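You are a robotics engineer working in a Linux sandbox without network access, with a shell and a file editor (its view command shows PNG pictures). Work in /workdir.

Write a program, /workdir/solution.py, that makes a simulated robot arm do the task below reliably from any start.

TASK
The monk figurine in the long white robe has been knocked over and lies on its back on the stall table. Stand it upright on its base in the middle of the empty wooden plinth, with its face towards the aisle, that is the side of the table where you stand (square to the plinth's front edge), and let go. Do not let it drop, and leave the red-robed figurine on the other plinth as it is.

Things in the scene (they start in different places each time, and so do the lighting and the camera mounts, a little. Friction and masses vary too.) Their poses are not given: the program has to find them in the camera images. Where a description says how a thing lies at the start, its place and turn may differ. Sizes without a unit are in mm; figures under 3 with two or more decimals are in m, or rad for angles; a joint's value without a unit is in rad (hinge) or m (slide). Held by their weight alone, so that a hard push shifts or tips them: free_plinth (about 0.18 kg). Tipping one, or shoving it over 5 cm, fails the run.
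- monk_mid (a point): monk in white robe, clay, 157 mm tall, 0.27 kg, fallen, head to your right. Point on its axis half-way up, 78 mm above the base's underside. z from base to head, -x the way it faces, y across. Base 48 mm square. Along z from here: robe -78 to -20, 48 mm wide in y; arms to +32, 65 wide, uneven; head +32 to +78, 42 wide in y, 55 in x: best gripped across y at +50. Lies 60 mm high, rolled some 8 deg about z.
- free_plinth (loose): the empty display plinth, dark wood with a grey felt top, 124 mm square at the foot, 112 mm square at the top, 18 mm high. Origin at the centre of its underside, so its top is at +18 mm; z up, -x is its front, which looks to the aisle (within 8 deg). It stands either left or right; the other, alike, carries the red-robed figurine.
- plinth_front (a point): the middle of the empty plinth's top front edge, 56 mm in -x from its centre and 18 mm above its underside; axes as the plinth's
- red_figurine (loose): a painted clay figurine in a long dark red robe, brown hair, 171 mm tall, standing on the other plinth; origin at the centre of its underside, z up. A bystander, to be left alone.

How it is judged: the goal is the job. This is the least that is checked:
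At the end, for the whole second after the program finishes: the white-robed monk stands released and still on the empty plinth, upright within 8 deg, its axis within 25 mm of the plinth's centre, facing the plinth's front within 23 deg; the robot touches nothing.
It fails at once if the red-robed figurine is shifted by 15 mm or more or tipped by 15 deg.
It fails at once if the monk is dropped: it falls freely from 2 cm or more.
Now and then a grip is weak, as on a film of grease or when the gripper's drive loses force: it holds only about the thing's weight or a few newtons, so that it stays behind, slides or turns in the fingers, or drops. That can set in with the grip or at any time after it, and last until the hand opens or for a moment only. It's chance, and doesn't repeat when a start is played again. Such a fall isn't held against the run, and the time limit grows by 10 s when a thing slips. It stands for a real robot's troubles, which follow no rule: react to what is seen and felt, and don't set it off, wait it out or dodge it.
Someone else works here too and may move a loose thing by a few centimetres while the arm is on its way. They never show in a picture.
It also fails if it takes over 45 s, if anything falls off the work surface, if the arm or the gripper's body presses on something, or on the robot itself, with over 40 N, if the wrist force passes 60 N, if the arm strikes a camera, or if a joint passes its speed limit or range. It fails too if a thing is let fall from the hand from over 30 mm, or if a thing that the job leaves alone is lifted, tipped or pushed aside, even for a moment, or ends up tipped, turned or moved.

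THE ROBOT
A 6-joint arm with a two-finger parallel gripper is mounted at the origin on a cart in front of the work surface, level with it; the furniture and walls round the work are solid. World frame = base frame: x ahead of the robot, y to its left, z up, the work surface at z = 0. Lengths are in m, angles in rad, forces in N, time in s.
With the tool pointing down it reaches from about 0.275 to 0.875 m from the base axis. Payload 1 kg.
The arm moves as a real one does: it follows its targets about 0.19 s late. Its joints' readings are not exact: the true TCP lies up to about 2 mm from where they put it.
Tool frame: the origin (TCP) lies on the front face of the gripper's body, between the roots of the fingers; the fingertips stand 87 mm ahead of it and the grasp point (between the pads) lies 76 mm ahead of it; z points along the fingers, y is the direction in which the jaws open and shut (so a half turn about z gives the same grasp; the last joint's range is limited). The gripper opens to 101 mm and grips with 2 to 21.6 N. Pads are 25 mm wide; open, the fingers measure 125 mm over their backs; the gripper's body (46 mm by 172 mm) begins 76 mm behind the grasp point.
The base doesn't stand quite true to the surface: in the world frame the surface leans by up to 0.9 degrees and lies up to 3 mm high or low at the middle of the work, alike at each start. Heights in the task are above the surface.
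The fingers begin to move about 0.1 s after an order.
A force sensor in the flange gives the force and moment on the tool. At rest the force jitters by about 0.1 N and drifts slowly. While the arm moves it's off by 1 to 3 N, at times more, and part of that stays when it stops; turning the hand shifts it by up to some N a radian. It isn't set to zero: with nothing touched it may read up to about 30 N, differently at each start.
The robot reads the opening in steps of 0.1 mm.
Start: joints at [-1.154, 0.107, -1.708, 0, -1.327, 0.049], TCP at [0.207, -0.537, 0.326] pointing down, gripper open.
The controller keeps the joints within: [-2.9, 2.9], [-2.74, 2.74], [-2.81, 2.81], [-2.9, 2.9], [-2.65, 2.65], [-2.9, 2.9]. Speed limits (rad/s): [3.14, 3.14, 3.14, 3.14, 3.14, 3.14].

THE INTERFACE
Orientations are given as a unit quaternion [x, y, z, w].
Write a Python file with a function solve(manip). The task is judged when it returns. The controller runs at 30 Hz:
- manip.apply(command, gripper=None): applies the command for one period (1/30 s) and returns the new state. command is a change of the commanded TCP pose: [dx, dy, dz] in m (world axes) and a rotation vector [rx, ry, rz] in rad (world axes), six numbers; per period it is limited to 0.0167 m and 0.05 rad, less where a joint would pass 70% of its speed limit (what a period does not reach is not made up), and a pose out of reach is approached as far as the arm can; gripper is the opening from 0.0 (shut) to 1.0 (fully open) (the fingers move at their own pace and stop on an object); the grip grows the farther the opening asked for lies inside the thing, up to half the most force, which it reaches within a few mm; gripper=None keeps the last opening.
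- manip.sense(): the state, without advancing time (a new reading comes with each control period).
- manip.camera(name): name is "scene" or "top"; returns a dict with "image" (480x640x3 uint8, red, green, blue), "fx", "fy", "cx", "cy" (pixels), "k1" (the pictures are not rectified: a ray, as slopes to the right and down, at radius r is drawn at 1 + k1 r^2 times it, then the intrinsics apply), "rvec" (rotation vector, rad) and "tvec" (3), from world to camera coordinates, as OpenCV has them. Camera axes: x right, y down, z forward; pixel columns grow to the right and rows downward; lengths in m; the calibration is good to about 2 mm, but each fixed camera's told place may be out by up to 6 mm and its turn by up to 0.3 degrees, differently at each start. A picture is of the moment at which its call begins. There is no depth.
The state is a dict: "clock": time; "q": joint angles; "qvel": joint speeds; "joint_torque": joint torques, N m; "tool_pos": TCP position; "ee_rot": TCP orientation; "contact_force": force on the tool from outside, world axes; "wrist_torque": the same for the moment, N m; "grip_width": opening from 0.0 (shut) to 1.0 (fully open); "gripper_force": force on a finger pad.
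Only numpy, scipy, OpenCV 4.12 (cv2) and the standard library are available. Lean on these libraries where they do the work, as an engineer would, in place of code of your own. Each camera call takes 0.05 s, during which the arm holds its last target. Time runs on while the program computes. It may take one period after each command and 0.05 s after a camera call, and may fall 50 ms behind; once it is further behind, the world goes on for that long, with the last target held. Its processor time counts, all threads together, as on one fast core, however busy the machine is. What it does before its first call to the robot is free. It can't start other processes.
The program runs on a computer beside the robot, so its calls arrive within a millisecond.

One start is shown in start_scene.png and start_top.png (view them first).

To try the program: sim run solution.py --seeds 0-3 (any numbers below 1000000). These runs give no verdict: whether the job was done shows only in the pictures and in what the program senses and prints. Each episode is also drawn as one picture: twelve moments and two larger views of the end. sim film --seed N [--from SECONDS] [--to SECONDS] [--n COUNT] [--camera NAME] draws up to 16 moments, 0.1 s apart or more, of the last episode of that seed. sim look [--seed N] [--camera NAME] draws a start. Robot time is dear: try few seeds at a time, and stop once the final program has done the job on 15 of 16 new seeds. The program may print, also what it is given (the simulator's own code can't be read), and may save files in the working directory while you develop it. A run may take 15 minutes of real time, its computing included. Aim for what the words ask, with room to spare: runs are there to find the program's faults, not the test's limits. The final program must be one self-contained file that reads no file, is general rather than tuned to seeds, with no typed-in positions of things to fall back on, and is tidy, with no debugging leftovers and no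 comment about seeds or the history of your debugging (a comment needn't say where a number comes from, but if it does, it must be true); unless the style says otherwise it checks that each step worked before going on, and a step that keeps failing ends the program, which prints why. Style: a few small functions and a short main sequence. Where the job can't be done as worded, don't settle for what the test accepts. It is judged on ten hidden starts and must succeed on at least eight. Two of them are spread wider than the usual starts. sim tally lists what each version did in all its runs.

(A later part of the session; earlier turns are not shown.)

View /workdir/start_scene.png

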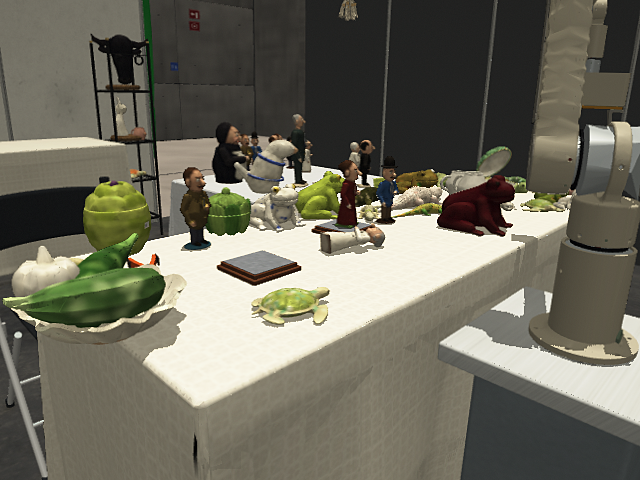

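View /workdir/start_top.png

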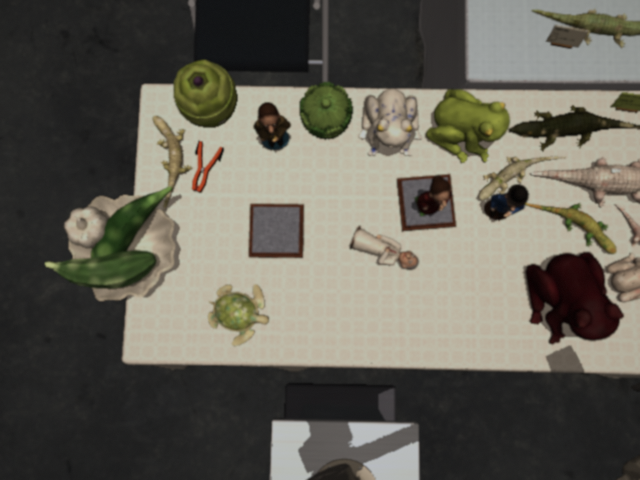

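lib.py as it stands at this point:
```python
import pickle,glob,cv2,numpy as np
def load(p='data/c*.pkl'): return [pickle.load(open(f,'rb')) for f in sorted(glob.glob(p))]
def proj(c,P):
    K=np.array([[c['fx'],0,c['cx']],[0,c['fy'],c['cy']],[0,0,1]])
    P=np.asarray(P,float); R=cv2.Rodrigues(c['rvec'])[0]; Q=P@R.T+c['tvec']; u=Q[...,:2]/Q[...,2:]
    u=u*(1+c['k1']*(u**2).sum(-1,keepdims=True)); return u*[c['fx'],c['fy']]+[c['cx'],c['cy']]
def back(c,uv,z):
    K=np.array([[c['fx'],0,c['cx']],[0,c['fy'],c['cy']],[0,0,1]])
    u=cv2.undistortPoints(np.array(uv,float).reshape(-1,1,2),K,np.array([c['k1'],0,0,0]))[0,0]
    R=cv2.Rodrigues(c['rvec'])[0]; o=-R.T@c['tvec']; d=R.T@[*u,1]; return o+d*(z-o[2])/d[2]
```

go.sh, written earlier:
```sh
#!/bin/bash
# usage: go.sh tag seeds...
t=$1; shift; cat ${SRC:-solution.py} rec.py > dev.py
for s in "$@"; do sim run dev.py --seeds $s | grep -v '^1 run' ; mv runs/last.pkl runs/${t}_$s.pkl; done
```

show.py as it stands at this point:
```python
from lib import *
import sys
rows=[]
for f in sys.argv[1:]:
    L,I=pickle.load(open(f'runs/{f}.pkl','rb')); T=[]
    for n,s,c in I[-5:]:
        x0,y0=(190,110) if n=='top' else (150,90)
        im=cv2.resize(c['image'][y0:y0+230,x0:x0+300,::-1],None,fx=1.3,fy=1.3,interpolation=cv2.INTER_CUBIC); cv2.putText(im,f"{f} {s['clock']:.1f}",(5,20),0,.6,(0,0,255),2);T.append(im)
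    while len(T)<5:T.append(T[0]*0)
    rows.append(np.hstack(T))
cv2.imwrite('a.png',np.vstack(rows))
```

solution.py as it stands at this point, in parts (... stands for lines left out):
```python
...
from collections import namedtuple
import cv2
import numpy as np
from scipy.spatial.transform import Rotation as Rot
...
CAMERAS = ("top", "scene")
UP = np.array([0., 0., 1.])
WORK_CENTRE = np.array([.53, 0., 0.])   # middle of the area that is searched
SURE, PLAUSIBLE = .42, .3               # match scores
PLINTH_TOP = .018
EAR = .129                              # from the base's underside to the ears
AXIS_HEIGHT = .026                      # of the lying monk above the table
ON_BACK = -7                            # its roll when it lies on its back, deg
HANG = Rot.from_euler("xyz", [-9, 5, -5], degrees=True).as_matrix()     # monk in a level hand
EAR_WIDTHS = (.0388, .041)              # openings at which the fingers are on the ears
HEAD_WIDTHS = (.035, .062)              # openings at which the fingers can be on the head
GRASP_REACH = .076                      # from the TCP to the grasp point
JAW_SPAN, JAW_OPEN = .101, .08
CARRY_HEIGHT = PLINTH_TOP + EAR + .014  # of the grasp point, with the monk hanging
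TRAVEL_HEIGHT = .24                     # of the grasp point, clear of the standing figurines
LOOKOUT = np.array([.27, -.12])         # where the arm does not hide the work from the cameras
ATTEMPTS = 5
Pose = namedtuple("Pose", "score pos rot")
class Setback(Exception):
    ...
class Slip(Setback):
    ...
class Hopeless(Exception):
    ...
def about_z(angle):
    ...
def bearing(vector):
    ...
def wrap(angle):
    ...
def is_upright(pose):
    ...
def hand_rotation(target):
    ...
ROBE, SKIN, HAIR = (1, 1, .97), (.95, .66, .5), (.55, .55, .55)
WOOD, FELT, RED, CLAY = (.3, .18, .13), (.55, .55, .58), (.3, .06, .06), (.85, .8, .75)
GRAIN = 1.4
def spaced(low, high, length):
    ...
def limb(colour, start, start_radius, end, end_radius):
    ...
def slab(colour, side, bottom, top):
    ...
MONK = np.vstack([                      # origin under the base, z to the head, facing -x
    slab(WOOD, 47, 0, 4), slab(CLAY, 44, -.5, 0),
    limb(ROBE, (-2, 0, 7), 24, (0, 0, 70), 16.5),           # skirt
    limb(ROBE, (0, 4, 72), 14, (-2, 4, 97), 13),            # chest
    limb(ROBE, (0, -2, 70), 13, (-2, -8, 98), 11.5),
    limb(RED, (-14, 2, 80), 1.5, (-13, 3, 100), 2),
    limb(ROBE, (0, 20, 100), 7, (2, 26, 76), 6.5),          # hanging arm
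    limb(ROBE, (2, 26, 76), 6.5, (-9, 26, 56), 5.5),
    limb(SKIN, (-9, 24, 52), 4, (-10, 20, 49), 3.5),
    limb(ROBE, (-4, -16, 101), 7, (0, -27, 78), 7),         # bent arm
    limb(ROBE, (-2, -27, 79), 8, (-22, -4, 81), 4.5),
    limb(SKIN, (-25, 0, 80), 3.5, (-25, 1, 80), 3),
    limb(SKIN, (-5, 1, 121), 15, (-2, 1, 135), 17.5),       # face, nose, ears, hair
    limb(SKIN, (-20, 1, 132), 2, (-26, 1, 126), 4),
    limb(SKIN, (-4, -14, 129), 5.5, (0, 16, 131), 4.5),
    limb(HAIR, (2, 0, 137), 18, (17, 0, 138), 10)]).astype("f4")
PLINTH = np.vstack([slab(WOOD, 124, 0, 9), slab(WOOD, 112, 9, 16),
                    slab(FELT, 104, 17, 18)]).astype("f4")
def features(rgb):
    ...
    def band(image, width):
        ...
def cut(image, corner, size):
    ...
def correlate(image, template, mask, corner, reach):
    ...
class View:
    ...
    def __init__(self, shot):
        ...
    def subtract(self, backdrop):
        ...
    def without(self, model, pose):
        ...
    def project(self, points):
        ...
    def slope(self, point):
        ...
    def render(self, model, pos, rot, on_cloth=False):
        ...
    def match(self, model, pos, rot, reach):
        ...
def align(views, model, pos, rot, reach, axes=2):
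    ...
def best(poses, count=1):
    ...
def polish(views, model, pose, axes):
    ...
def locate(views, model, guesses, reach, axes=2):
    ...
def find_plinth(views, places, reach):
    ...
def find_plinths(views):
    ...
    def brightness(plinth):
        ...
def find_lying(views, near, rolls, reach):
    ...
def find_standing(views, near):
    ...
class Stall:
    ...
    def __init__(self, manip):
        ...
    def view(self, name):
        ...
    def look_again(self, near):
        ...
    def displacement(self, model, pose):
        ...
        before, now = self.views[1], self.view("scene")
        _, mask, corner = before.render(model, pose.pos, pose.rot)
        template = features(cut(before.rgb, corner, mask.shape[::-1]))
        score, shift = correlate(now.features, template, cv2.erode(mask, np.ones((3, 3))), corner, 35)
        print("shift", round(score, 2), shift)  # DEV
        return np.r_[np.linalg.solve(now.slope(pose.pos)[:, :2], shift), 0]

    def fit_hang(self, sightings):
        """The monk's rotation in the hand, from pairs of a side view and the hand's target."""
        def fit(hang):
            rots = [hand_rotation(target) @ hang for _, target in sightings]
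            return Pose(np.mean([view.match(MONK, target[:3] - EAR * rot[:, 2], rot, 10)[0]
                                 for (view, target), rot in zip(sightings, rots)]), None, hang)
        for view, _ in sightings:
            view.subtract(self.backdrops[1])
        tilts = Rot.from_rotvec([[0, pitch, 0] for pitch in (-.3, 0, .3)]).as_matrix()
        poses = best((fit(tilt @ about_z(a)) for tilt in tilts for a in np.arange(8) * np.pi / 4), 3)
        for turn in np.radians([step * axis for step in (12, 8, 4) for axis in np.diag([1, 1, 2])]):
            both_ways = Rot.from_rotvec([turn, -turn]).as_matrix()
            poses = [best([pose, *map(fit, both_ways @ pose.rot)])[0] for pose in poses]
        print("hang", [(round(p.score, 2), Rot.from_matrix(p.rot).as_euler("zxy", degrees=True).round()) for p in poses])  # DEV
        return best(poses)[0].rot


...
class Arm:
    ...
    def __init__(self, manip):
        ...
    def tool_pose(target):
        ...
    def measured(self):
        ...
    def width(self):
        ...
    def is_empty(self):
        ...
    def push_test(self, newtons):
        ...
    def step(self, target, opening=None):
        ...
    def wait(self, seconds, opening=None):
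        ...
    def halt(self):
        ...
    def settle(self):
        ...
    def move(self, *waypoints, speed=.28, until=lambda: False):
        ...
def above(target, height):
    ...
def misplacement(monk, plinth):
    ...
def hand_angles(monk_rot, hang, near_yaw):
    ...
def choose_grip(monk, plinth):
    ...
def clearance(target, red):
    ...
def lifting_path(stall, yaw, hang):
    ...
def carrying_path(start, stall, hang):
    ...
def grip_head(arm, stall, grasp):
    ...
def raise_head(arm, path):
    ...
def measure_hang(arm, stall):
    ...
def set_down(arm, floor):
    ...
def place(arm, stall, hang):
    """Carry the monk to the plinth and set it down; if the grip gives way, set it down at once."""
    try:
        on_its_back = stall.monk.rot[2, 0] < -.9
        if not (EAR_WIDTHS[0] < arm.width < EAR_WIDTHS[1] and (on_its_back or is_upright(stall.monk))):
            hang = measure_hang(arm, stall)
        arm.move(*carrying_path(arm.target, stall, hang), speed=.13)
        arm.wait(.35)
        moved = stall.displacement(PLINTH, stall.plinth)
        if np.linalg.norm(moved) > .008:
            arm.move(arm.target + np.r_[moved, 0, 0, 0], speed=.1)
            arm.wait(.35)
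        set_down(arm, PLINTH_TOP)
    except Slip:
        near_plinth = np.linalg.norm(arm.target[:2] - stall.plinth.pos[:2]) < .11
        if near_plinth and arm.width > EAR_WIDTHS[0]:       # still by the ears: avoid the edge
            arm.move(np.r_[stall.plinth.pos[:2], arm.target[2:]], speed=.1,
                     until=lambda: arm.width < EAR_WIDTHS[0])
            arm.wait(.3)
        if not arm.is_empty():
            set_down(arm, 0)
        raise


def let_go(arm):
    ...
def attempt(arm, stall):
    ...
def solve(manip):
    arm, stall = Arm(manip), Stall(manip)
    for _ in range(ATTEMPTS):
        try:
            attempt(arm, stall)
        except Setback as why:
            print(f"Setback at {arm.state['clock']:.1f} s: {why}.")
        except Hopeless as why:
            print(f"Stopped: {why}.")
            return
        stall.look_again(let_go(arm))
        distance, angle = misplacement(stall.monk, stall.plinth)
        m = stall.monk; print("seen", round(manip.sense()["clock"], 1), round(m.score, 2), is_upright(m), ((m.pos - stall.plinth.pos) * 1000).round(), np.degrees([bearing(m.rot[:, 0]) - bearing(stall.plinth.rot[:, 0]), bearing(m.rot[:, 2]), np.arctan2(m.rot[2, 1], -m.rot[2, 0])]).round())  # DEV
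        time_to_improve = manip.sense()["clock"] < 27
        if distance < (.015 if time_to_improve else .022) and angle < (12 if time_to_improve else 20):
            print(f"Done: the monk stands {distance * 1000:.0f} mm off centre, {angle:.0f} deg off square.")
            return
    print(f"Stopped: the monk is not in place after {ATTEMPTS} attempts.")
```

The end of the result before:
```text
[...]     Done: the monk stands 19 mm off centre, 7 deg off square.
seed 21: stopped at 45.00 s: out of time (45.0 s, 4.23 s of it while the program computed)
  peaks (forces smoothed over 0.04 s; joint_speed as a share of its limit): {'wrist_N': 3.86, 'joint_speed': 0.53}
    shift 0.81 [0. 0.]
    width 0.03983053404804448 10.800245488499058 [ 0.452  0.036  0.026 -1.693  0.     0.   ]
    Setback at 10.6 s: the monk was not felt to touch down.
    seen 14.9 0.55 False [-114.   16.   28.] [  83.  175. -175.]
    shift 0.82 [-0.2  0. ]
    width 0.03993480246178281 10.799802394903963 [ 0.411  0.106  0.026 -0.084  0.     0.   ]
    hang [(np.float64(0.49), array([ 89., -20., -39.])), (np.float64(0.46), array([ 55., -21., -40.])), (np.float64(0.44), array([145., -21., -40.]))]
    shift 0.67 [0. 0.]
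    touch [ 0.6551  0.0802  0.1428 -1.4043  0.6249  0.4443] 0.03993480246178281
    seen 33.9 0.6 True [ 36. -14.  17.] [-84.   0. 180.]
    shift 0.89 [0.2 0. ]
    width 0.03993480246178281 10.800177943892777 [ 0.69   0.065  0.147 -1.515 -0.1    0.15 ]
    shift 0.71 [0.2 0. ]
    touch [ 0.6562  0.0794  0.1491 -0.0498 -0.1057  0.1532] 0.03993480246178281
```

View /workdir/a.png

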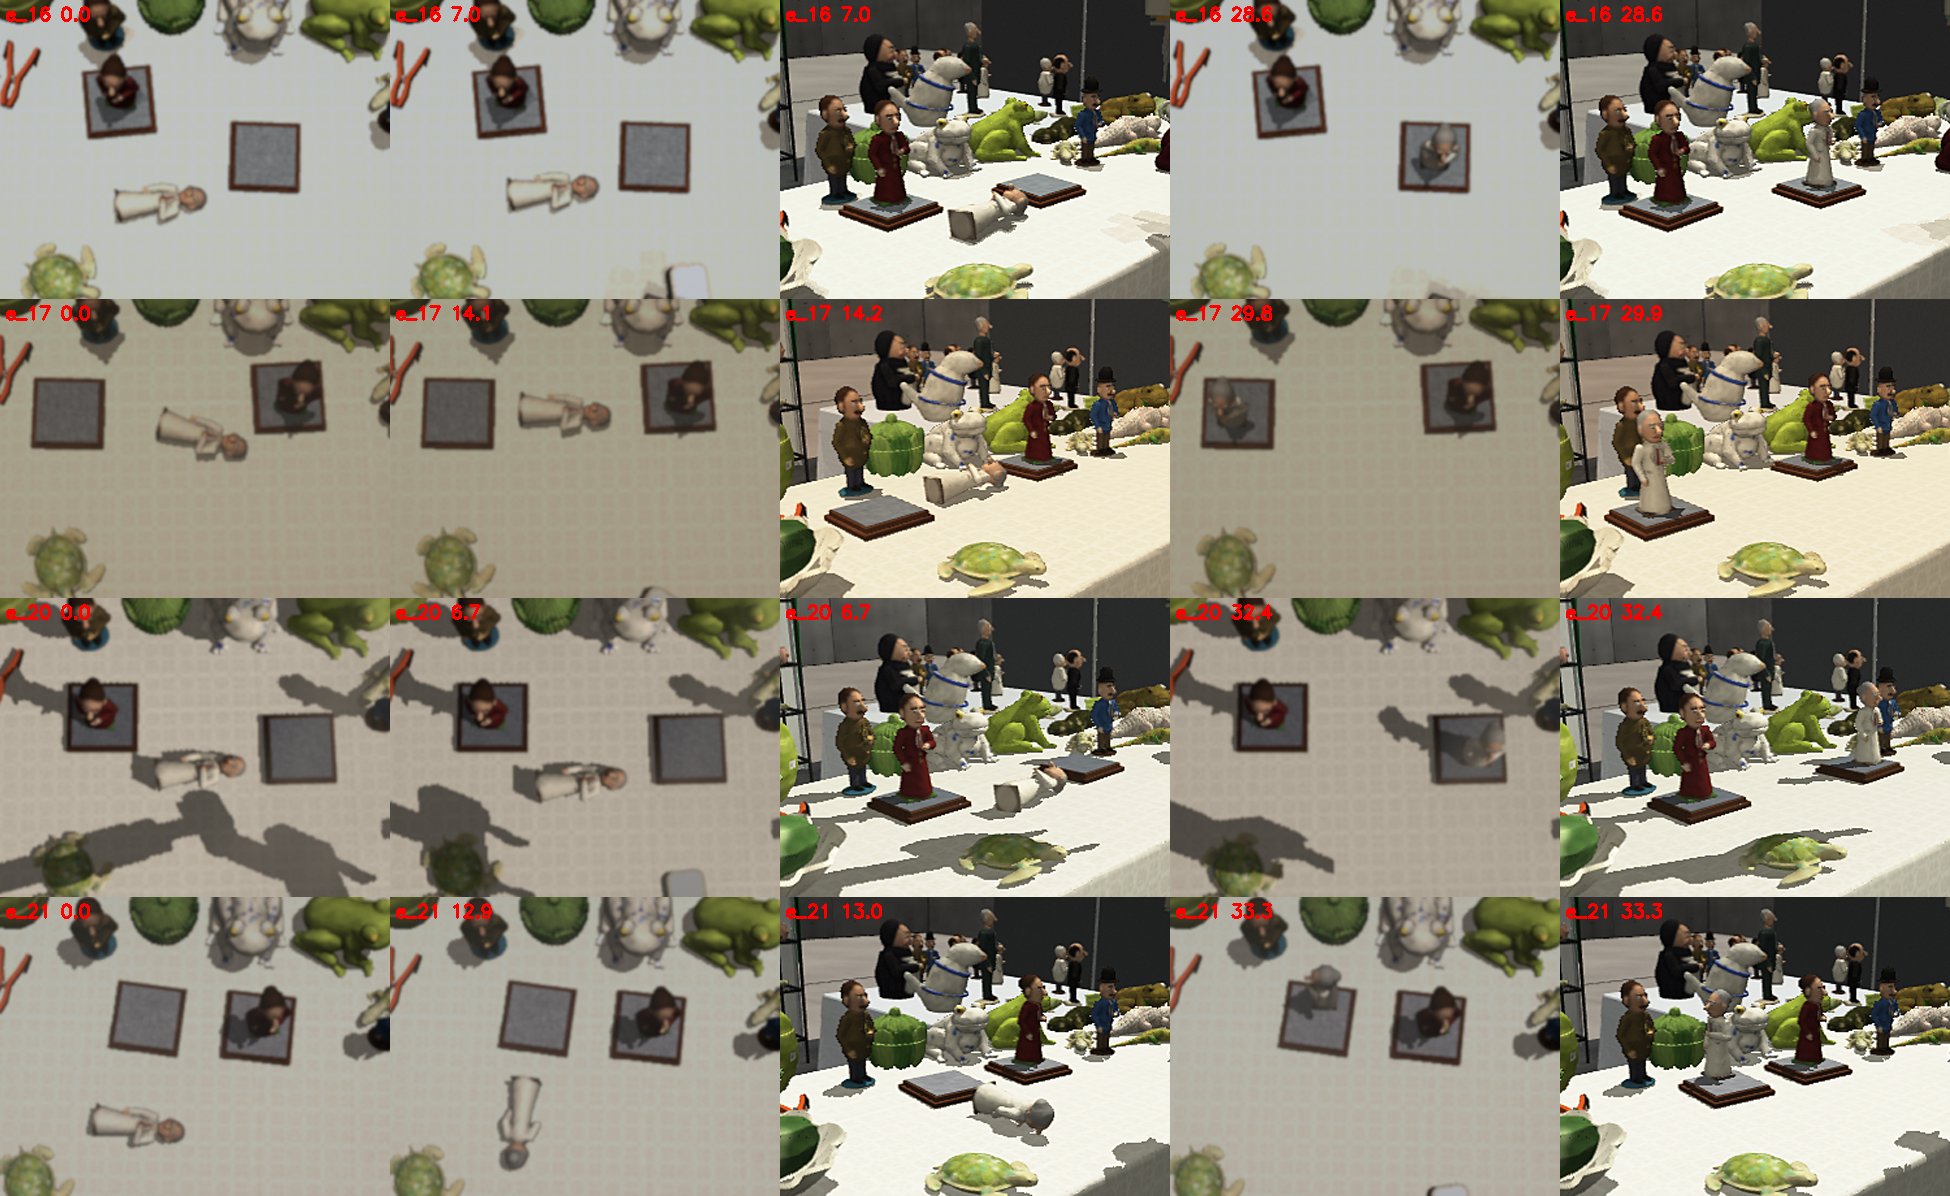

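```bash
cd /workdir; python3 - <<'E'
from lib import *
rows=[]
for f,t0 in (('e_21',17),('e_20',20)):
    L,I=pickle.load(open(f'runs/{f}.pkl','rb')); T=[]
    for n,s,c in [i for i in I if t0<i[1]['clock']][:5]:
        p=s['tool_pos']-[0,0,.13] if s['tool_pos'][0]>.35 else np.array([.65,.08,.07] if f=='e_21' else [.575,-.2,.07])
        im=cv2.resize(cv2.getRectSubPix(np.ascontiguousarray(c['image'][...,::-1]),(130,150),proj(c,p)),None,fx=3,fy=3,interpolation=cv2.INTER_CUBIC); cv2.putText(im,f"{f} {s['clock']:.1f}",(5,20),0,.6,(0,0,255),2);T.append(im)
    while len(T)<5: T.append(T[0]*0)
    rows.append(np.hstack(T))
cv2.imwrite('a.png',np.vstack(rows))
for s in [s for s in L if 27.5<s['clock']<30.5][::3]: print(round(s['clock'],2),s['tool_pos'].round(4),s['contact_force'].round(1),round(s['grip_width']*101,1),round(s['gripper_force'],1))
E
```

View /workdir/a.png

```text
27.52 [ 0.5383 -0.1504  0.2351] [ 2.5 -2.7 -3. ] 39.4 10.3
27.62 [ 0.5453 -0.1653  0.235 ] [ 2.5 -4.  -1.7] 39.4 10.3
27.72 [ 0.5514 -0.1782  0.2347] [ 3.7 -3.9 -1.9] 39.4 10.3
27.82 [ 0.5564 -0.1892  0.2343] [ 3.7 -4.2 -2.1] 39.4 10.3
27.92 [ 0.5605 -0.198   0.2339] [ 3.2 -4.4 -2.3] 39.4 10.3
28.02 [ 0.5638 -0.2046  0.2338] [ 4.1 -4.7 -1.7] 39.4 10.3
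28.12 [ 0.5659 -0.2087  0.2338] [ 4.5 -5.6 -1.9] 39.4 10.3
28.22 [ 0.5668 -0.2102  0.2342] [ 4.2 -4.5 -2.3] 39.4 10.3
28.32 [ 0.5674 -0.2109  0.2352] [ 3.9 -4.7 -1.5] 39.4 10.3
28.47 [ 0.5679 -0.2113  0.2361] [ 3.9 -4.2 -1.7] 39.4 10.3
28.57 [ 0.568  -0.2115  0.2363] [ 3.7 -3.9 -1.4] 39.4 10.3
28.67 [ 0.5682 -0.2116  0.2358] [ 3.7 -4.1 -2.1] 39.4 10.3
28.77 [ 0.5684 -0.2118  0.2347] [ 3.  -4.7 -1.4] 39.4 10.3
28.87 [ 0.5687 -0.212   0.2336] [ 3.5 -4.8 -1.8] 39.4 10.3
28.97 [ 0.5685 -0.2119  0.2318] [ 3.  -4.6 -1.7] 39.4 10.3
29.07 [ 0.5683 -0.2118  0.2299] [ 2.9 -4.4 -1.6] 39.4 10.3
29.17 [ 0.5682 -0.2118  0.2284] [ 3.  -4.  -1.9] 39.4 10.3
29.27 [ 0.5681 -0.2117  0.2267] [ 3.1 -5.2 -2.2] 39.4 10.3
29.37 [ 0.5681 -0.2117  0.2252] [ 2.4 -5.  -1.9] 39.4 10.3
29.47 [ 0.5682 -0.2117  0.2238] [ 2.8 -5.1 -2. ] 39.4 10.3
29.57 [ 0.5682 -0.2117  0.2223] [ 3.1 -5.1 -1.9] 39.4 10.3
29.67 [ 0.5687 -0.2119  0.222 ] [ 2.9 -5.  -0.1] 39.4 10.3
29.77 [ 0.5692 -0.212   0.2219] [ 2.7 -4.8  2.7] 39.4 10.3
29.87 [ 0.5699 -0.212   0.2219] [ 2.9 -4.6  5.2] 39.4 10.3
29.97 [ 0.57   -0.2121  0.2219] [ 2.6 -5.   5.1] 39.4 10.3
30.07 [ 0.5698 -0.2121  0.2219] [ 2.3 -4.5  4.5] 39.4 10.3
30.17 [ 0.5697 -0.212   0.2218] [ 2.7 -5.   3.5] 39.4 10.3
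30.27 [ 0.5696 -0.212   0.2219] [ 2.7 -5.   3.2] 39.4 10.3
30.37 [ 0.5694 -0.2118  0.221 ] [ 3.  -5.3  1.3] 44.3 0.0
30.47 [ 0.5688 -0.2115  0.2198] [ 2.8 -5.3 -0.4] 57.2 0.0
```

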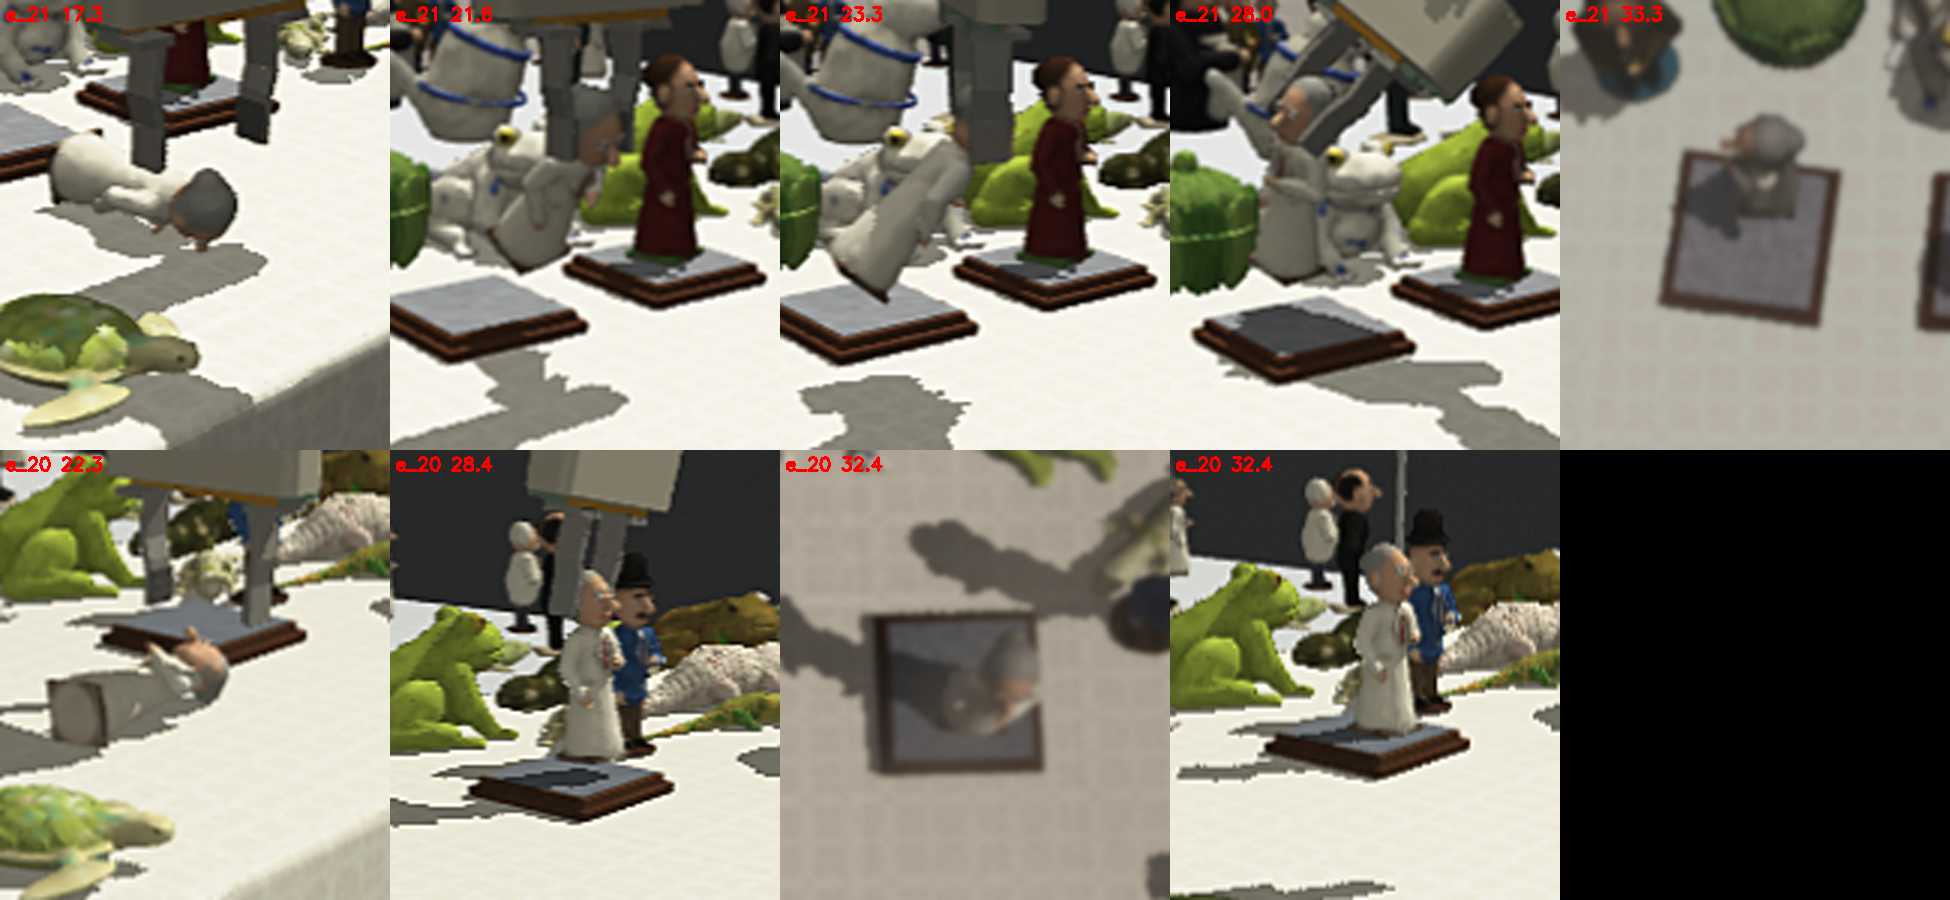

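```bash
cd /workdir; python3 - <<'E'
s=open('solution.py').read()
def rep(a,b):
    global s
    assert a in s,a
    s=s.replace(a,b,1)
rep('''        tilts = Rot.from_rotvec([[0, pitch, 0] for pitch in (-.3, 0, .3)]).as_matrix()
        poses = best((fit(tilt @ about_z(a)) for tilt in tilts for a in np.arange(8) * np.pi / 4), 3)
        for turn in np.radians([step * axis for step in (12, 8, 4) for axis in np.diag([1, 1, 2])]):
''','''        starts = [(yaw, lean, pitch) for yaw in (0, 180) for lean in (-12, 0, 12) for pitch in range(-36, 37, 12)]
        poses = best(map(fit, Rot.from_euler("zxy", starts, degrees=True).as_matrix()), 2)
        for turn in np.radians([step * axis for step in (8, 4, 2) for axis in np.diag([1, 1, 2])]):
''')
rep('["clock"] < 27','["clock"] < 31')
open('solution.py','w').write(s)
E
cat > t7.py <<'E'
from solution import *; import pickle
L,I=pickle.load(open('runs/e_21.pkl','rb'))
class M:
    q=[I[0][2],I[1][2]]
    def camera(s,n): return s.q.pop(0)
    def sense(s): return s.st
m=M(); st=Stall(m); S=[]
for n,s,c in I:
    if 21<s['clock']<24: m.q=[c]; m.st=s; S.append((st.view('scene'),Arm(m).target))
st.fit_hang(S)
E
python3 t7.py; ./go.sh f 30 31 32 33 34 35 36 37 | grep -v -e drawn -e printed -e shift
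```

```text
hang [(np.float64(0.49), array([  8., -22., -38.])), (np.float64(0.46), array([-172.,  -22.,  -36.]))]
seed 30: ran (17.77 s, 1.84 s of it while the program computed)
  peaks (forces smoothed over 0.04 s; joint_speed as a share of its limit): {'wrist_N': 3.17, 'joint_speed': 0.48}
    gaps [0.132 0.132 0.132 0.133 0.132 0.133 0.132]
    width 0.03983053404804448 10.799825865051389 [ 0.406 -0.101  0.026 -1.937  0.     0.   ]
    touch [ 0.629   0.1443  0.144   0.0904 -0.105   0.1499] 0.039621997220567806
    seen 16.5 0.63 True [-5. -3. 17.] [ -3.   0. 180.]
    Done: the monk stands 6 mm off centre, 3 deg off square.
seed 31: ran (24.47 s, 3.92 s of it while the program computed)
  peaks (forces smoothed over 0.04 s; joint_speed as a share of its limit): {'wrist_N': 4.1, 'joint_speed': 0.55}; upsets: ['white_monk was moved 18 mm at 4.7 s']
    gaps [0.021 0.028 0.015 0.028 0.013 0.027 0.013]
    Setback at 5.3 s: the monk has been moved.
    seen 9.4 0.52 False [-75. 320.  26.] [-180.  -90.   -7.]
    gaps [0.015 0.02  0.012 0.022 0.012 0.02  0.012]
    width 0.03983053404804448 10.799439857073594 [ 0.509  0.074  0.026 -1.571  0.2    0.   ]
    touch [ 0.5864 -0.1166  0.1464  0.0731 -0.1043  0.15  ] 0.039621997220567806
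    seen 23.2 0.61 True [10. -4. 11.] [ -1.   0. 180.]
    Done: the monk stands 11 mm off centre, 1 deg off square.
seed 32: ran (17.56 s, 1.82 s of it while the program computed)
  peaks (forces smoothed over 0.04 s; joint_speed as a share of its limit): {'wrist_N': 4.57, 'joint_speed': 0.57}
    gaps [0.247 0.263 0.231 0.278 0.208 0.293 0.176]
    width 0.03983053404804448 10.79936812609958 [ 0.385 -0.149  0.026 -2.234  0.     0.   ]
    touch [ 0.6244 -0.1602  0.1447  0.0206 -0.1059  0.1492] 0.039517728806829466
    seen 16.3 0.71 True [ 3.  9. 15.] [ -8.   0. 180.]
    Done: the monk stands 10 mm off centre, 8 deg off square.
seed 33: ran (41.75 s, 4.52 s of it while the program computed)
  peaks (forces smoothed over 0.04 s; joint_speed as a share of its limit): {'wrist_N': 12.55, 'joint_speed': 0.54}; upsets: ['white_monk was moved 18 mm at 4.0 s']
    gaps [0.204 0.219 0.19  0.234 0.172 0.248 0.146]
    Setback at 4.5 s: the monk has been moved.
    seen 7.9 0.58 False [-91. 150.  28.] [ 170. -104.  -11.]
    gaps [0.193 0.208 0.178 0.223 0.16  0.237 0.134]
    width 0.03983053404804448 10.799884342086443 [ 0.431 -0.133  0.026 -1.815  0.     0.   ]
    touch [ 0.5567 -0.1578  0.1466  0.0023 -0.1052  0.1502] 0.039621997220567806
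    seen 20.7 0.54 True [-20.  -4.  12.] [  0.   0. 180.]
    width 0.03972626563430614 10.800148334819824 [ 0.534 -0.162  0.147  0.003 -0.1    0.15 ]
    touch [ 0.5396 -0.1642  0.1354  0.0062 -0.0338  0.0241] 0.03565979749851102
    Setback at 28.9 s: the grip on the monk gave way.
    seen 31.5 0.6 True [-28. -12.  14.] [  0.   0. 180.]
    width 0.04003907087552115 10.800093801808544 [ 0.526 -0.17   0.147  0.021 -0.1    0.15 ]
    touch [ 0.5565 -0.1582  0.1489  0.0203 -0.1071  0.1487] 0.03993480246178281
    seen 40.5 0.56 True [ 6. -1. 12.] [  7.   0. 180.]
    Done: the monk stands 6 mm off centre, 7 deg off square.
seed 34: ran (18.02 s, 2.09 s of it while the program computed)
  peaks (forces smoothed over 0.04 s; joint_speed as a share of its limit): {'wrist_N': 4.68, 'joint_speed': 0.51}
    gaps [0.162 0.143 0.173 0.127 0.185 0.117 0.197]
    width 0.03983053404804448 10.79987561039161 [ 0.443  0.023  0.026 -1.623  0.     0.   ]
    touch [ 0.6484  0.1106  0.1446  0.1077 -0.1066  0.1494] 0.039621997220567806
    seen 16.7 0.6 True [-6. -6. 16.] [  1.   0. 180.]
    Done: the monk stands 8 mm off centre, 1 deg off square.
seed 35: ran (32.2 s, 4.15 s of it while the program computed)
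  peaks (forces smoothed over 0.04 s; joint_speed as a share of its limit): {'wrist_N': 3.4, 'joint_speed': 0.56}; upsets: ['white_monk was moved 22 mm at 3.1 s']
    gaps [0.091 0.106 0.075 0.121 0.059 0.135 0.041]
    Setback at 4.8 s: the monk has been moved.
    seen 8.4 0.53 False [-70. 200.  27.] [ 154. -108.  -15.]
    gaps [0.11  0.126 0.094 0.141 0.078 0.155 0.058]
    width 0.03983053404804448 10.800185083667202 [ 0.47  -0.101  0.026 -1.885  0.     0.   ]
    touch [ 0.5819 -0.1788  0.1467  0.1943 -0.1023  0.1503] 0.039621997220567806
    seen 21.8 0.59 True [-13. -10.  15.] [ -4.   0. 180.]
    width 0.03993480246178281 10.800298395333812 [ 0.567 -0.189  0.147  0.143 -0.1    0.15 ]
    touch [ 0.5827 -0.1795  0.1492  0.2123 -0.1062  0.1481] 0.03993480246178281
    seen 30.9 0.61 True [ 2. -1. 15.] [  2.   0. 180.]
    Done: the monk stands 2 mm off centre, 2 deg off square.
seed 36: ran (17.67 s, 1.8 s of it while the program computed)
  peaks (forces smoothed over 0.04 s; joint_speed as a share of its limit): {'wrist_N': 3.64, 'joint_speed': 0.51}
    gaps [0.053 0.056 0.048 0.056 0.045 0.057 0.045]
    width 0.03993480246178281 10.800294058749387 [ 0.472 -0.126  0.026 -2.094  0.     0.   ]
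    touch [ 0.6347  0.0664  0.1451  0.0377 -0.1055  0.1505] 0.039621997220567806
    seen 16.4 0.6 True [-11.  -3.  16.] [ -3.   0. 180.]
    Done: the monk stands 11 mm off centre, 3 deg off square.
seed 37: ran (17.67 s, 1.8 s of it while the program computed)
  peaks (forces smoothed over 0.04 s; joint_speed as a share of its limit): {'wrist_N': 4.47, 'joint_speed': 0.56}
    gaps [0.092 0.098 0.087 0.105 0.083 0.112 0.08 ]
    width 0.03983053404804448 10.79985070740804 [ 0.45   0.03   0.026 -1.623  0.     0.   ]
    touch [ 0.63   -0.1139  0.1455  0.1427 -0.1057  0.1481] 0.03972626563430614
    seen 16.4 0.66 True [ 2. -5. 17.] [  3.   0. 180.]
    Done: the monk stands 5 mm off centre, 3 deg off square.
```

```bash
cd /workdir; python3 - <<'E'
from lib import *
np.set_printoptions(suppress=True)
L,I=pickle.load(open('runs/f_33.pkl','rb'))
for s in [s for s in L if 23.8<s['clock']<29.3][::3]: print(round(s['clock'],2),s['tool_pos'].round(4),s['contact_force'].round(1),round(s['grip_width']*101,1),round(s['gripper_force'],1))
rows=[]
for f,t0 in (('f_33',9),('f_35',9)):
    L,I=pickle.load(open(f'runs/{f}.pkl','rb')); T=[]
    for n,s,c in [i for i in I if t0<i[1]['clock']][:5]:
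        p=s['tool_pos']-[0,0,.13] if s['tool_pos'][0]>.35 else np.array([.56,-.165,.07])
        im=cv2.resize(cv2.getRectSubPix(np.ascontiguousarray(c['image'][...,::-1]),(100,130),proj(c,p)),None,fx=4,fy=4,interpolation=cv2.INTER_CUBIC); cv2.putText(im,f"{f} {s['clock']:.1f}",(5,20),0,.6,(0,0,255),2);T.append(im)
    rows.append(np.hstack(T))
cv2.imwrite('a.png',np.vstack(rows))
E
cat > t8.py <<'E'
from solution import *; import pickle,glob
for f in sorted(glob.glob('runs/[fe]_*.pkl')):
    L,I=pickle.load(open(f,'rb')); V=[View(I[0][2]),View(I[1][2])]; p,r=find_plinths(V); c,=best([p,r])
    print(f,[(v.match(PLINTH,c.pos,c.rot,10)[1]).round(1) for v in V],[(v.match(PLINTH,(p if c is r else r).pos,(p if c is r else r).rot,10)[1]).round(1) for v in V])
E
python3 t8.py
```

View /workdir/a.png

```text
23.82 [ 0.5267 -0.1737  0.2245] [-0.2 -1.7  6.3] 80.0 0.0
23.92 [ 0.527  -0.1738  0.2239] [-0.9 -1.7  6. ] 80.0 0.0
24.02 [ 0.5271 -0.1739  0.2237] [-0.6 -1.5  5.8] 71.1 0.0
24.12 [ 0.527  -0.1738  0.2234] [-0.4 -1.5  6.2] 57.5 0.0
24.22 [ 0.527  -0.1734  0.2235] [-0.6 -1.   6.7] 43.2 0.3
24.32 [ 0.527  -0.1735  0.2236] [-0.8 -0.6  6.4] 39.7 10.8
24.42 [ 0.5271 -0.1734  0.2236] [-0.6 -0.1  7. ] 39.7 10.8
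24.52 [ 0.5272 -0.1739  0.2232] [-0.6 -1.2  6.4] 37.2 10.8
24.62 [ 0.5272 -0.1738  0.2232] [-0.8 -0.8  6.9] 37.2 10.8
24.72 [ 0.5269 -0.174   0.2232] [ 0.1 -0.9  6.1] 37.2 10.8
24.82 [ 0.5259 -0.1732  0.2236] [ 0.2 -1.5  4.4] 37.2 10.8
24.92 [ 0.5268 -0.1696  0.2283] [ 0.1 -1.5  4.2] 37.1 10.8
25.02 [ 0.5303 -0.1657  0.237 ] [-0.  -0.7  4.5] 36.8 10.8
25.12 [ 0.5345 -0.164   0.2474] [-0.4 -0.5 12.4] 29.9 11.4
25.22 [ 0.5372 -0.1636  0.2525] [-0.   0.5 14. ] 25.9 11.7
25.32 [ 0.5368 -0.1644  0.2523] [-0.6 -1.  13.2] 26.1 11.6
25.42 [ 0.5368 -0.1647  0.2522] [-0.6 -1.6 13.7] 26.2 11.7
25.52 [ 0.5369 -0.1649  0.2521] [-0.7 -1.2 13.2] 26.2 11.7
25.62 [ 0.5369 -0.165   0.2521] [-0.6 -0.9 13.7] 26.2 11.8
25.72 [ 0.5372 -0.165   0.252 ] [-0.7 -1.1 14.2] 26.3 11.8
25.82 [ 0.5372 -0.1649  0.2511] [-0.8 -1.  14.2] 27.1 11.8
25.92 [ 0.537  -0.1648  0.2494] [ 0.2 -0.6 14.1] 28.5 11.8
26.02 [ 0.5369 -0.1647  0.2477] [-0.4 -0.8 14.5] 29.6 11.8
26.12 [ 0.537  -0.1646  0.2463] [-0.1 -0.7 14.4] 30.8 11.8
26.22 [ 0.5371 -0.1644  0.2448] [ 0.3 -0.4 14.4] 31.8 11.8
26.32 [ 0.5372 -0.1643  0.2433] [-0.6 -0.2 15.6] 32.9 11.8
26.42 [ 0.5372 -0.1642  0.2418] [-0.2 -0.2 15. ] 34.0 11.8
26.52 [ 0.5372 -0.1641  0.2402] [-0.6  0.6 14.9] 35.1 11.8
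26.62 [ 0.5372 -0.164   0.2387] [-0.9  0.6 15.2] 36.1 11.8
26.72 [ 0.5372 -0.1639  0.2371] [-0.3  1.1 14.6] 37.0 11.6
26.82 [ 0.5359 -0.1644  0.232 ] [ 1.3 -1.9  7.6] 37.1 10.8
26.92 [ 0.5321 -0.1631  0.2246] [-0.7 -1.8  6.2] 37.1 10.8
27.02 [ 0.5328 -0.1638  0.2241] [-0.3 -1.8  7. ] 37.0 10.8
27.12 [ 0.5332 -0.164   0.2232] [-0.4 -1.3  6.6] 37.0 10.8
27.22 [ 0.533  -0.1639  0.2214] [-0.5 -1.3  6.3] 37.0 10.8
27.32 [ 0.533  -0.1639  0.2199] [-0.4 -0.9  6.2] 37.0 10.8
27.42 [ 0.5328 -0.1638  0.2179] [ 0.2 -1.4  5.6] 36.7 10.8
27.52 [ 0.532  -0.1637  0.2152] [-1.  -1.   4.9] 36.3 10.8
27.62 [ 0.5328 -0.1638  0.2148] [-0.5 -0.8  6. ] 36.2 10.8
27.72 [ 0.5329 -0.1639  0.2137] [-0.5 -0.7  6.2] 36.0 10.8
27.82 [ 0.533  -0.1641  0.2128] [-0.6 -1.3  7.2] 35.9 11.5
27.92 [ 0.5339 -0.1644  0.2127] [-1.6 -0.8  8.2] 35.8 12.0
28.02 [ 0.5343 -0.1647  0.2121] [-1.3 -0.5  8.8] 35.7 13.4
28.12 [ 0.5346 -0.1653  0.2116] [-2.2 -1.9 11.8] 35.6 14.7
28.22 [ 0.5353 -0.1655  0.2115] [-2.4 -1.7 14.1] 35.6 15.4
28.32 [ 0.536  -0.1658  0.2114] [-1.6 -1.1 15.8] 35.7 16.0
28.42 [ 0.5368 -0.166   0.2114] [-1.8 -1.6 16.8] 35.7 16.5
28.52 [ 0.5376 -0.1662  0.2113] [-1.9 -1.2 18.3] 35.7 16.9
28.62 [ 0.5378 -0.1662  0.2114] [-1.6 -1.4 14.6] 35.7 16.1
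28.72 [ 0.5374 -0.1661  0.2116] [-0.8 -1.1 10.5] 35.7 14.5
28.82 [ 0.5371 -0.1661  0.2117] [-1.1 -1.4  9. ] 35.7 14.1
28.92 [ 0.5371 -0.166   0.2117] [-1.2 -1.2  8.9] 35.7 14.0
29.02 [ 0.5373 -0.1652  0.2118] [-1.  -0.1  9.4] 40.6 1.7
29.12 [ 0.5372 -0.1658  0.2117] [-0.3 -0.7  8.7] 53.5 1.3
29.22 [ 0.5371 -0.1654  0.2113] [-0.7  0.2  7.7] 67.7 0.8
runs/e_16.pkl [array([1. , 0.8]), array([-2.2,  2.4])] [array([2.6, 0.4]), array([-1.2,  2. ])]
runs/e_17.pkl [array([1.6, 1.6]), array([-1.6, -1.4])] [array([0.4, 0.4]), array([-3.6, -1.4])]
runs/e_20.pkl [array([-0.6,  0.8]), array([-0.2, -1.6])] [array([0. , 0.4]), array([-0.4, -2. ])]
runs/e_21.pkl [array([-2.6, -0.6]), array([ 1.4, -2. ])] [array([-1.8, -0.8]), array([ 1.4, -2.2])]
runs/f_30.pkl [array([1.6, 2.2]), array([-1.4, -0.8])] [array([0.6, 1.2]), array([-1.4, -1.2])]
runs/f_31.pkl [array([-0.6, -0.4]), array([ 1.6, -1.2])] [array([-0.6, -0.4]), array([ 1.6, -0.6])]
runs/f_32.pkl [array([-1.2, -0.6]), array([ 1.6, -1.6])] [array([-2., -1.]), array([ 1.6, -0.8])]
runs/f_33.pkl [array([-1.6, -1.4]), array([1.4, 0. ])] [array([0.2, 0. ]), array([ 3.8, -0.6])]
runs/f_34.pkl [array([2.6, 2.4]), array([-2.2, -0.6])] [array([1.8, 2.4]), array([-2.4, -0.8])]
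runs/f_35.pkl [array([-2.2, -0.4]), array([ 0.8, -1.8])] [array([-0.4, -0.2]), array([ 1.8, -2.4])]
runs/f_36.pkl [array([0.8, 0.6]), array([-0.6,  0.2])] [array([0.2, 0.2]), array([-1. ,  0.2])]
runs/f_37.pkl [array([-0.6, -0.4]), array([ 0.6, -0.6])] [array([-0.4, -0.4]), array([0.4, 0.2])]
```

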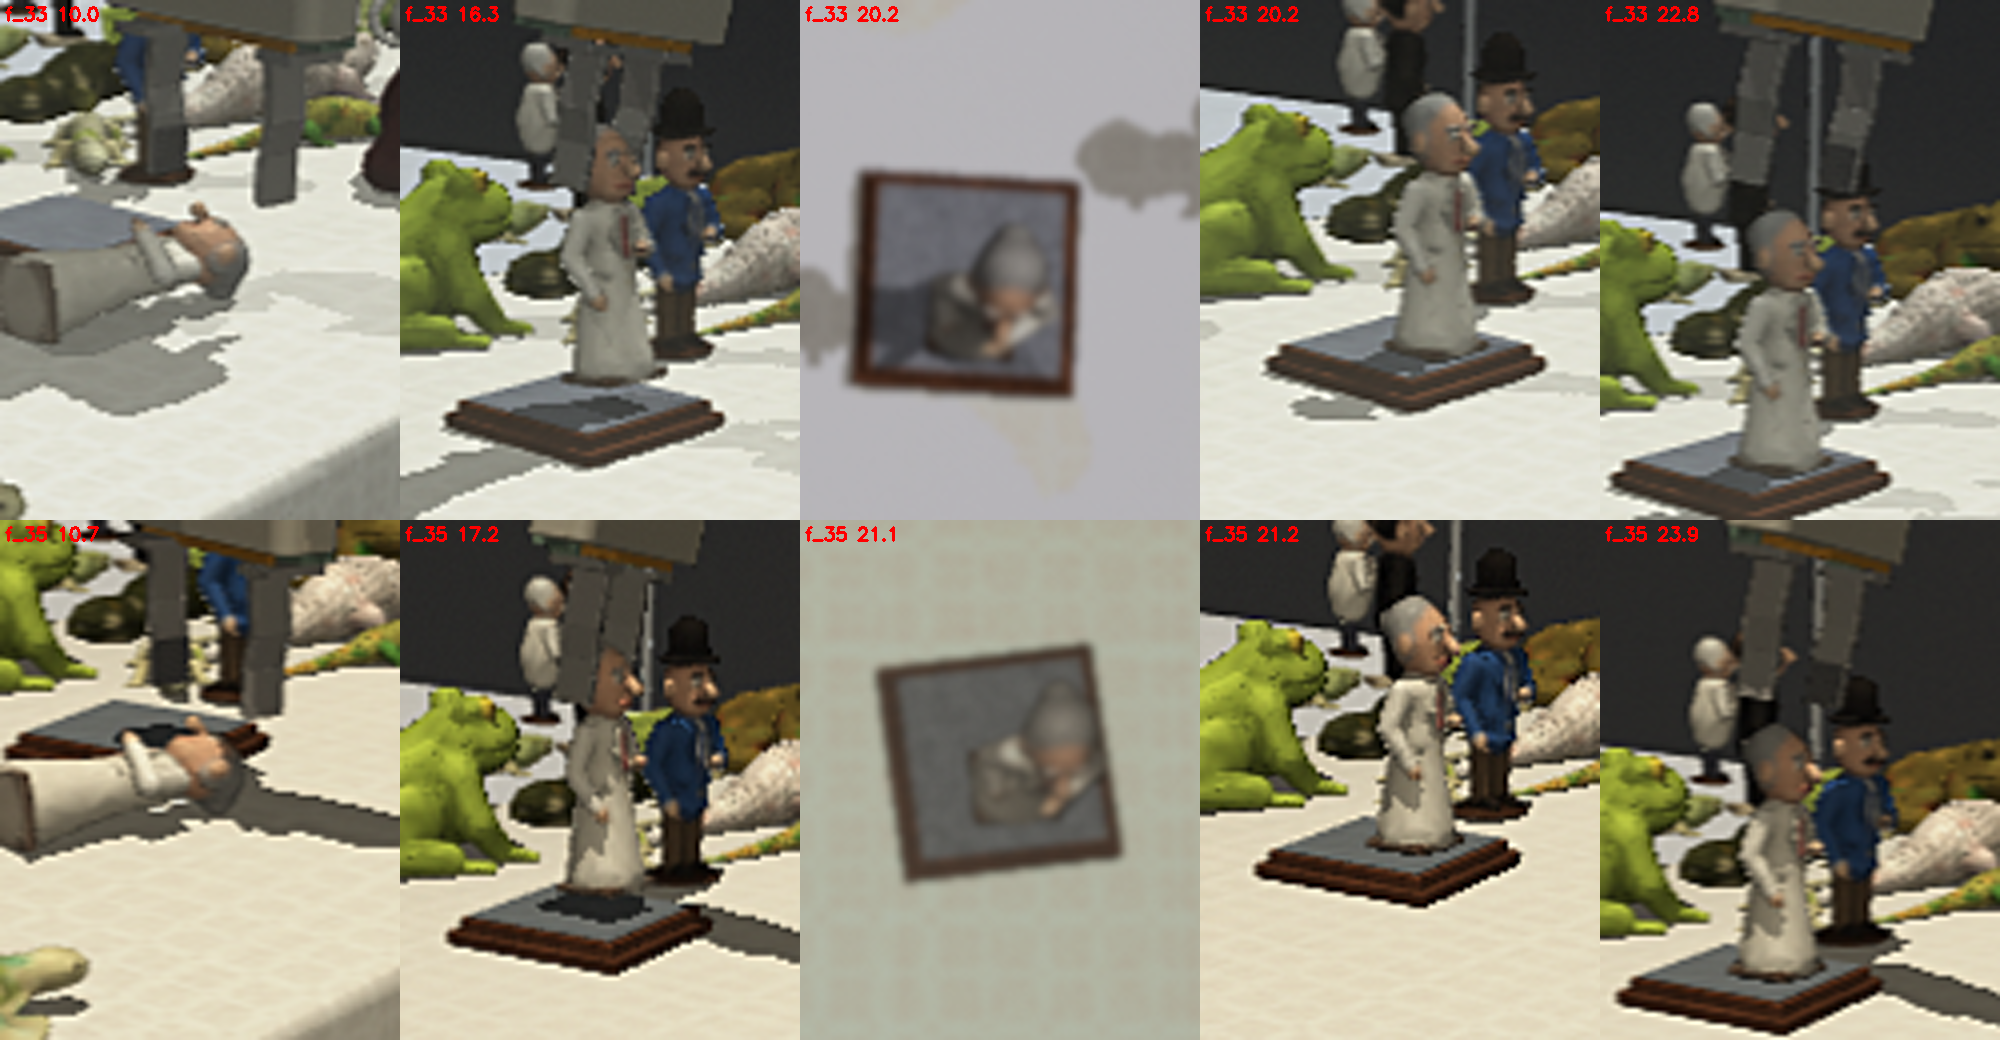

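```bash
cd /workdir; python3 - <<'E'
s=open('solution.py').read()
def rep(a,b):
    global s
    assert a in s,a
    s=s.replace(a,b,1)
rep("    def fit_hang(",'''    def base_offset(self, ears):
        """How far the hanging monk's base is from under `ears`, across the side camera's view."""
        view = self.view("scene")
        view.subtract(self.backdrops[1])
        across = np.cross(ears - view.eye, UP)
        across /= np.linalg.norm(across)
        tilts = Rot.from_rotvec(np.outer(range(-8, 9, 2), np.cross(across, UP)), degrees=True)
        _, pos, _ = best(align([view], MONK, ears - EAR * rot[:, 2], rot, 10, axes=3)
                         for rot in tilts.as_matrix() @ self.plinth.rot)[0]
        return across * ((pos - ears) @ across)

    def fit_hang(''')
rep('''        moved = stall.displacement(PLINTH, stall.plinth)
        if np.linalg.norm(moved) > .008:
            arm.move(arm.target + np.r_[moved, 0, 0, 0], speed=.1)
            arm.wait(.35)
''','''        error = stall.base_offset(arm.target[:3]) - stall.displacement(PLINTH, stall.plinth)
        print("error", error.round(3))  # DEV
        if np.linalg.norm(error) > .004:
            arm.move(arm.target - np.r_[error, 0, 0, 0], speed=.08)
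            arm.wait(.3)
''')
open('solution.py','w').write(s)
E
cat > t9.py <<'E'
from solution import *; import pickle,glob,io,contextlib
for f in sorted(glob.glob('runs/[fb]_*.pkl'))+['runs/e_20.pkl','runs/d_18.pkl']:
    L,I=pickle.load(open(f,'rb'))
    class M:
        q=[I[0][2],I[1][2]]
        def camera(s,n): return s.q.pop(0)
        def sense(s): return s.st
    m=M(); st=Stall(m)
    for k,(n,s,c) in enumerate(I):
        if n=='scene' and s['gripper_force']>5 and k+2<len(I) and I[k+1][0]=='top':
            m.q=[c]; m.st=s; g=Arm(m).target[:3]; o=st.base_offset(g)+(g-st.plinth.pos)*[1,1,0]
            m.q=[I[k+1][2],I[k+2][2]]; st.look_again(g); e=st.monk.pos-st.plinth.pos
            print(f,(o[:2]*1000).round(),(e[:2]*1000).round(),'->',((e-o)[:2]*1000).round())
E
python3 t9.py
```

```text
runs/b_1.pkl [ 2. -1.] [-10.  10.] -> [-12.  11.]
runs/b_11.pkl [ 3. -1.] [-2.  5.] -> [-5.  6.]
runs/b_12.pkl [-2. -5.] [-9.  3.] -> [-7.  8.]
runs/b_2.pkl [-0. -8.] [-4. -4.] -> [-4.  5.]
runs/b_6.pkl [-0. -7.] [-5. -5.] -> [-5.  1.]
runs/f_30.pkl [-3. -4.] [-5. -4.] -> [-2.  1.]
runs/f_31.pkl [8. 8.] [10. -3.] -> [  2. -11.]
runs/f_32.pkl [8. 7.] [3. 9.] -> [-5.  3.]
runs/f_33.pkl [-18. -15.] [-20.  -4.] -> [-2. 11.]
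runs/f_33.pkl [-8. -6.] [ 7. -2.] -> [15.  4.]
runs/f_34.pkl [-5. -6.] [-6. -6.] -> [-1.  0.]
runs/f_35.pkl [-15. -15.] [-13. -10.] -> [2. 6.]
runs/f_35.pkl [-1. -1.] [ 1. -1.] -> [ 1. -1.]
runs/f_36.pkl [-6. -8.] [-11.  -3.] -> [-5.  5.]
runs/f_37.pkl [-2. -2.] [ 2. -5.] -> [ 4. -4.]
runs/e_20.pkl [-57. 243.] [-102.  265.] -> [-44.  22.]
runs/e_20.pkl [-14. -10.] [ -8. -17.] -> [ 6. -7.]
runs/d_18.pkl [-7. -5.] [-14.   3.] -> [-7.  9.]
```

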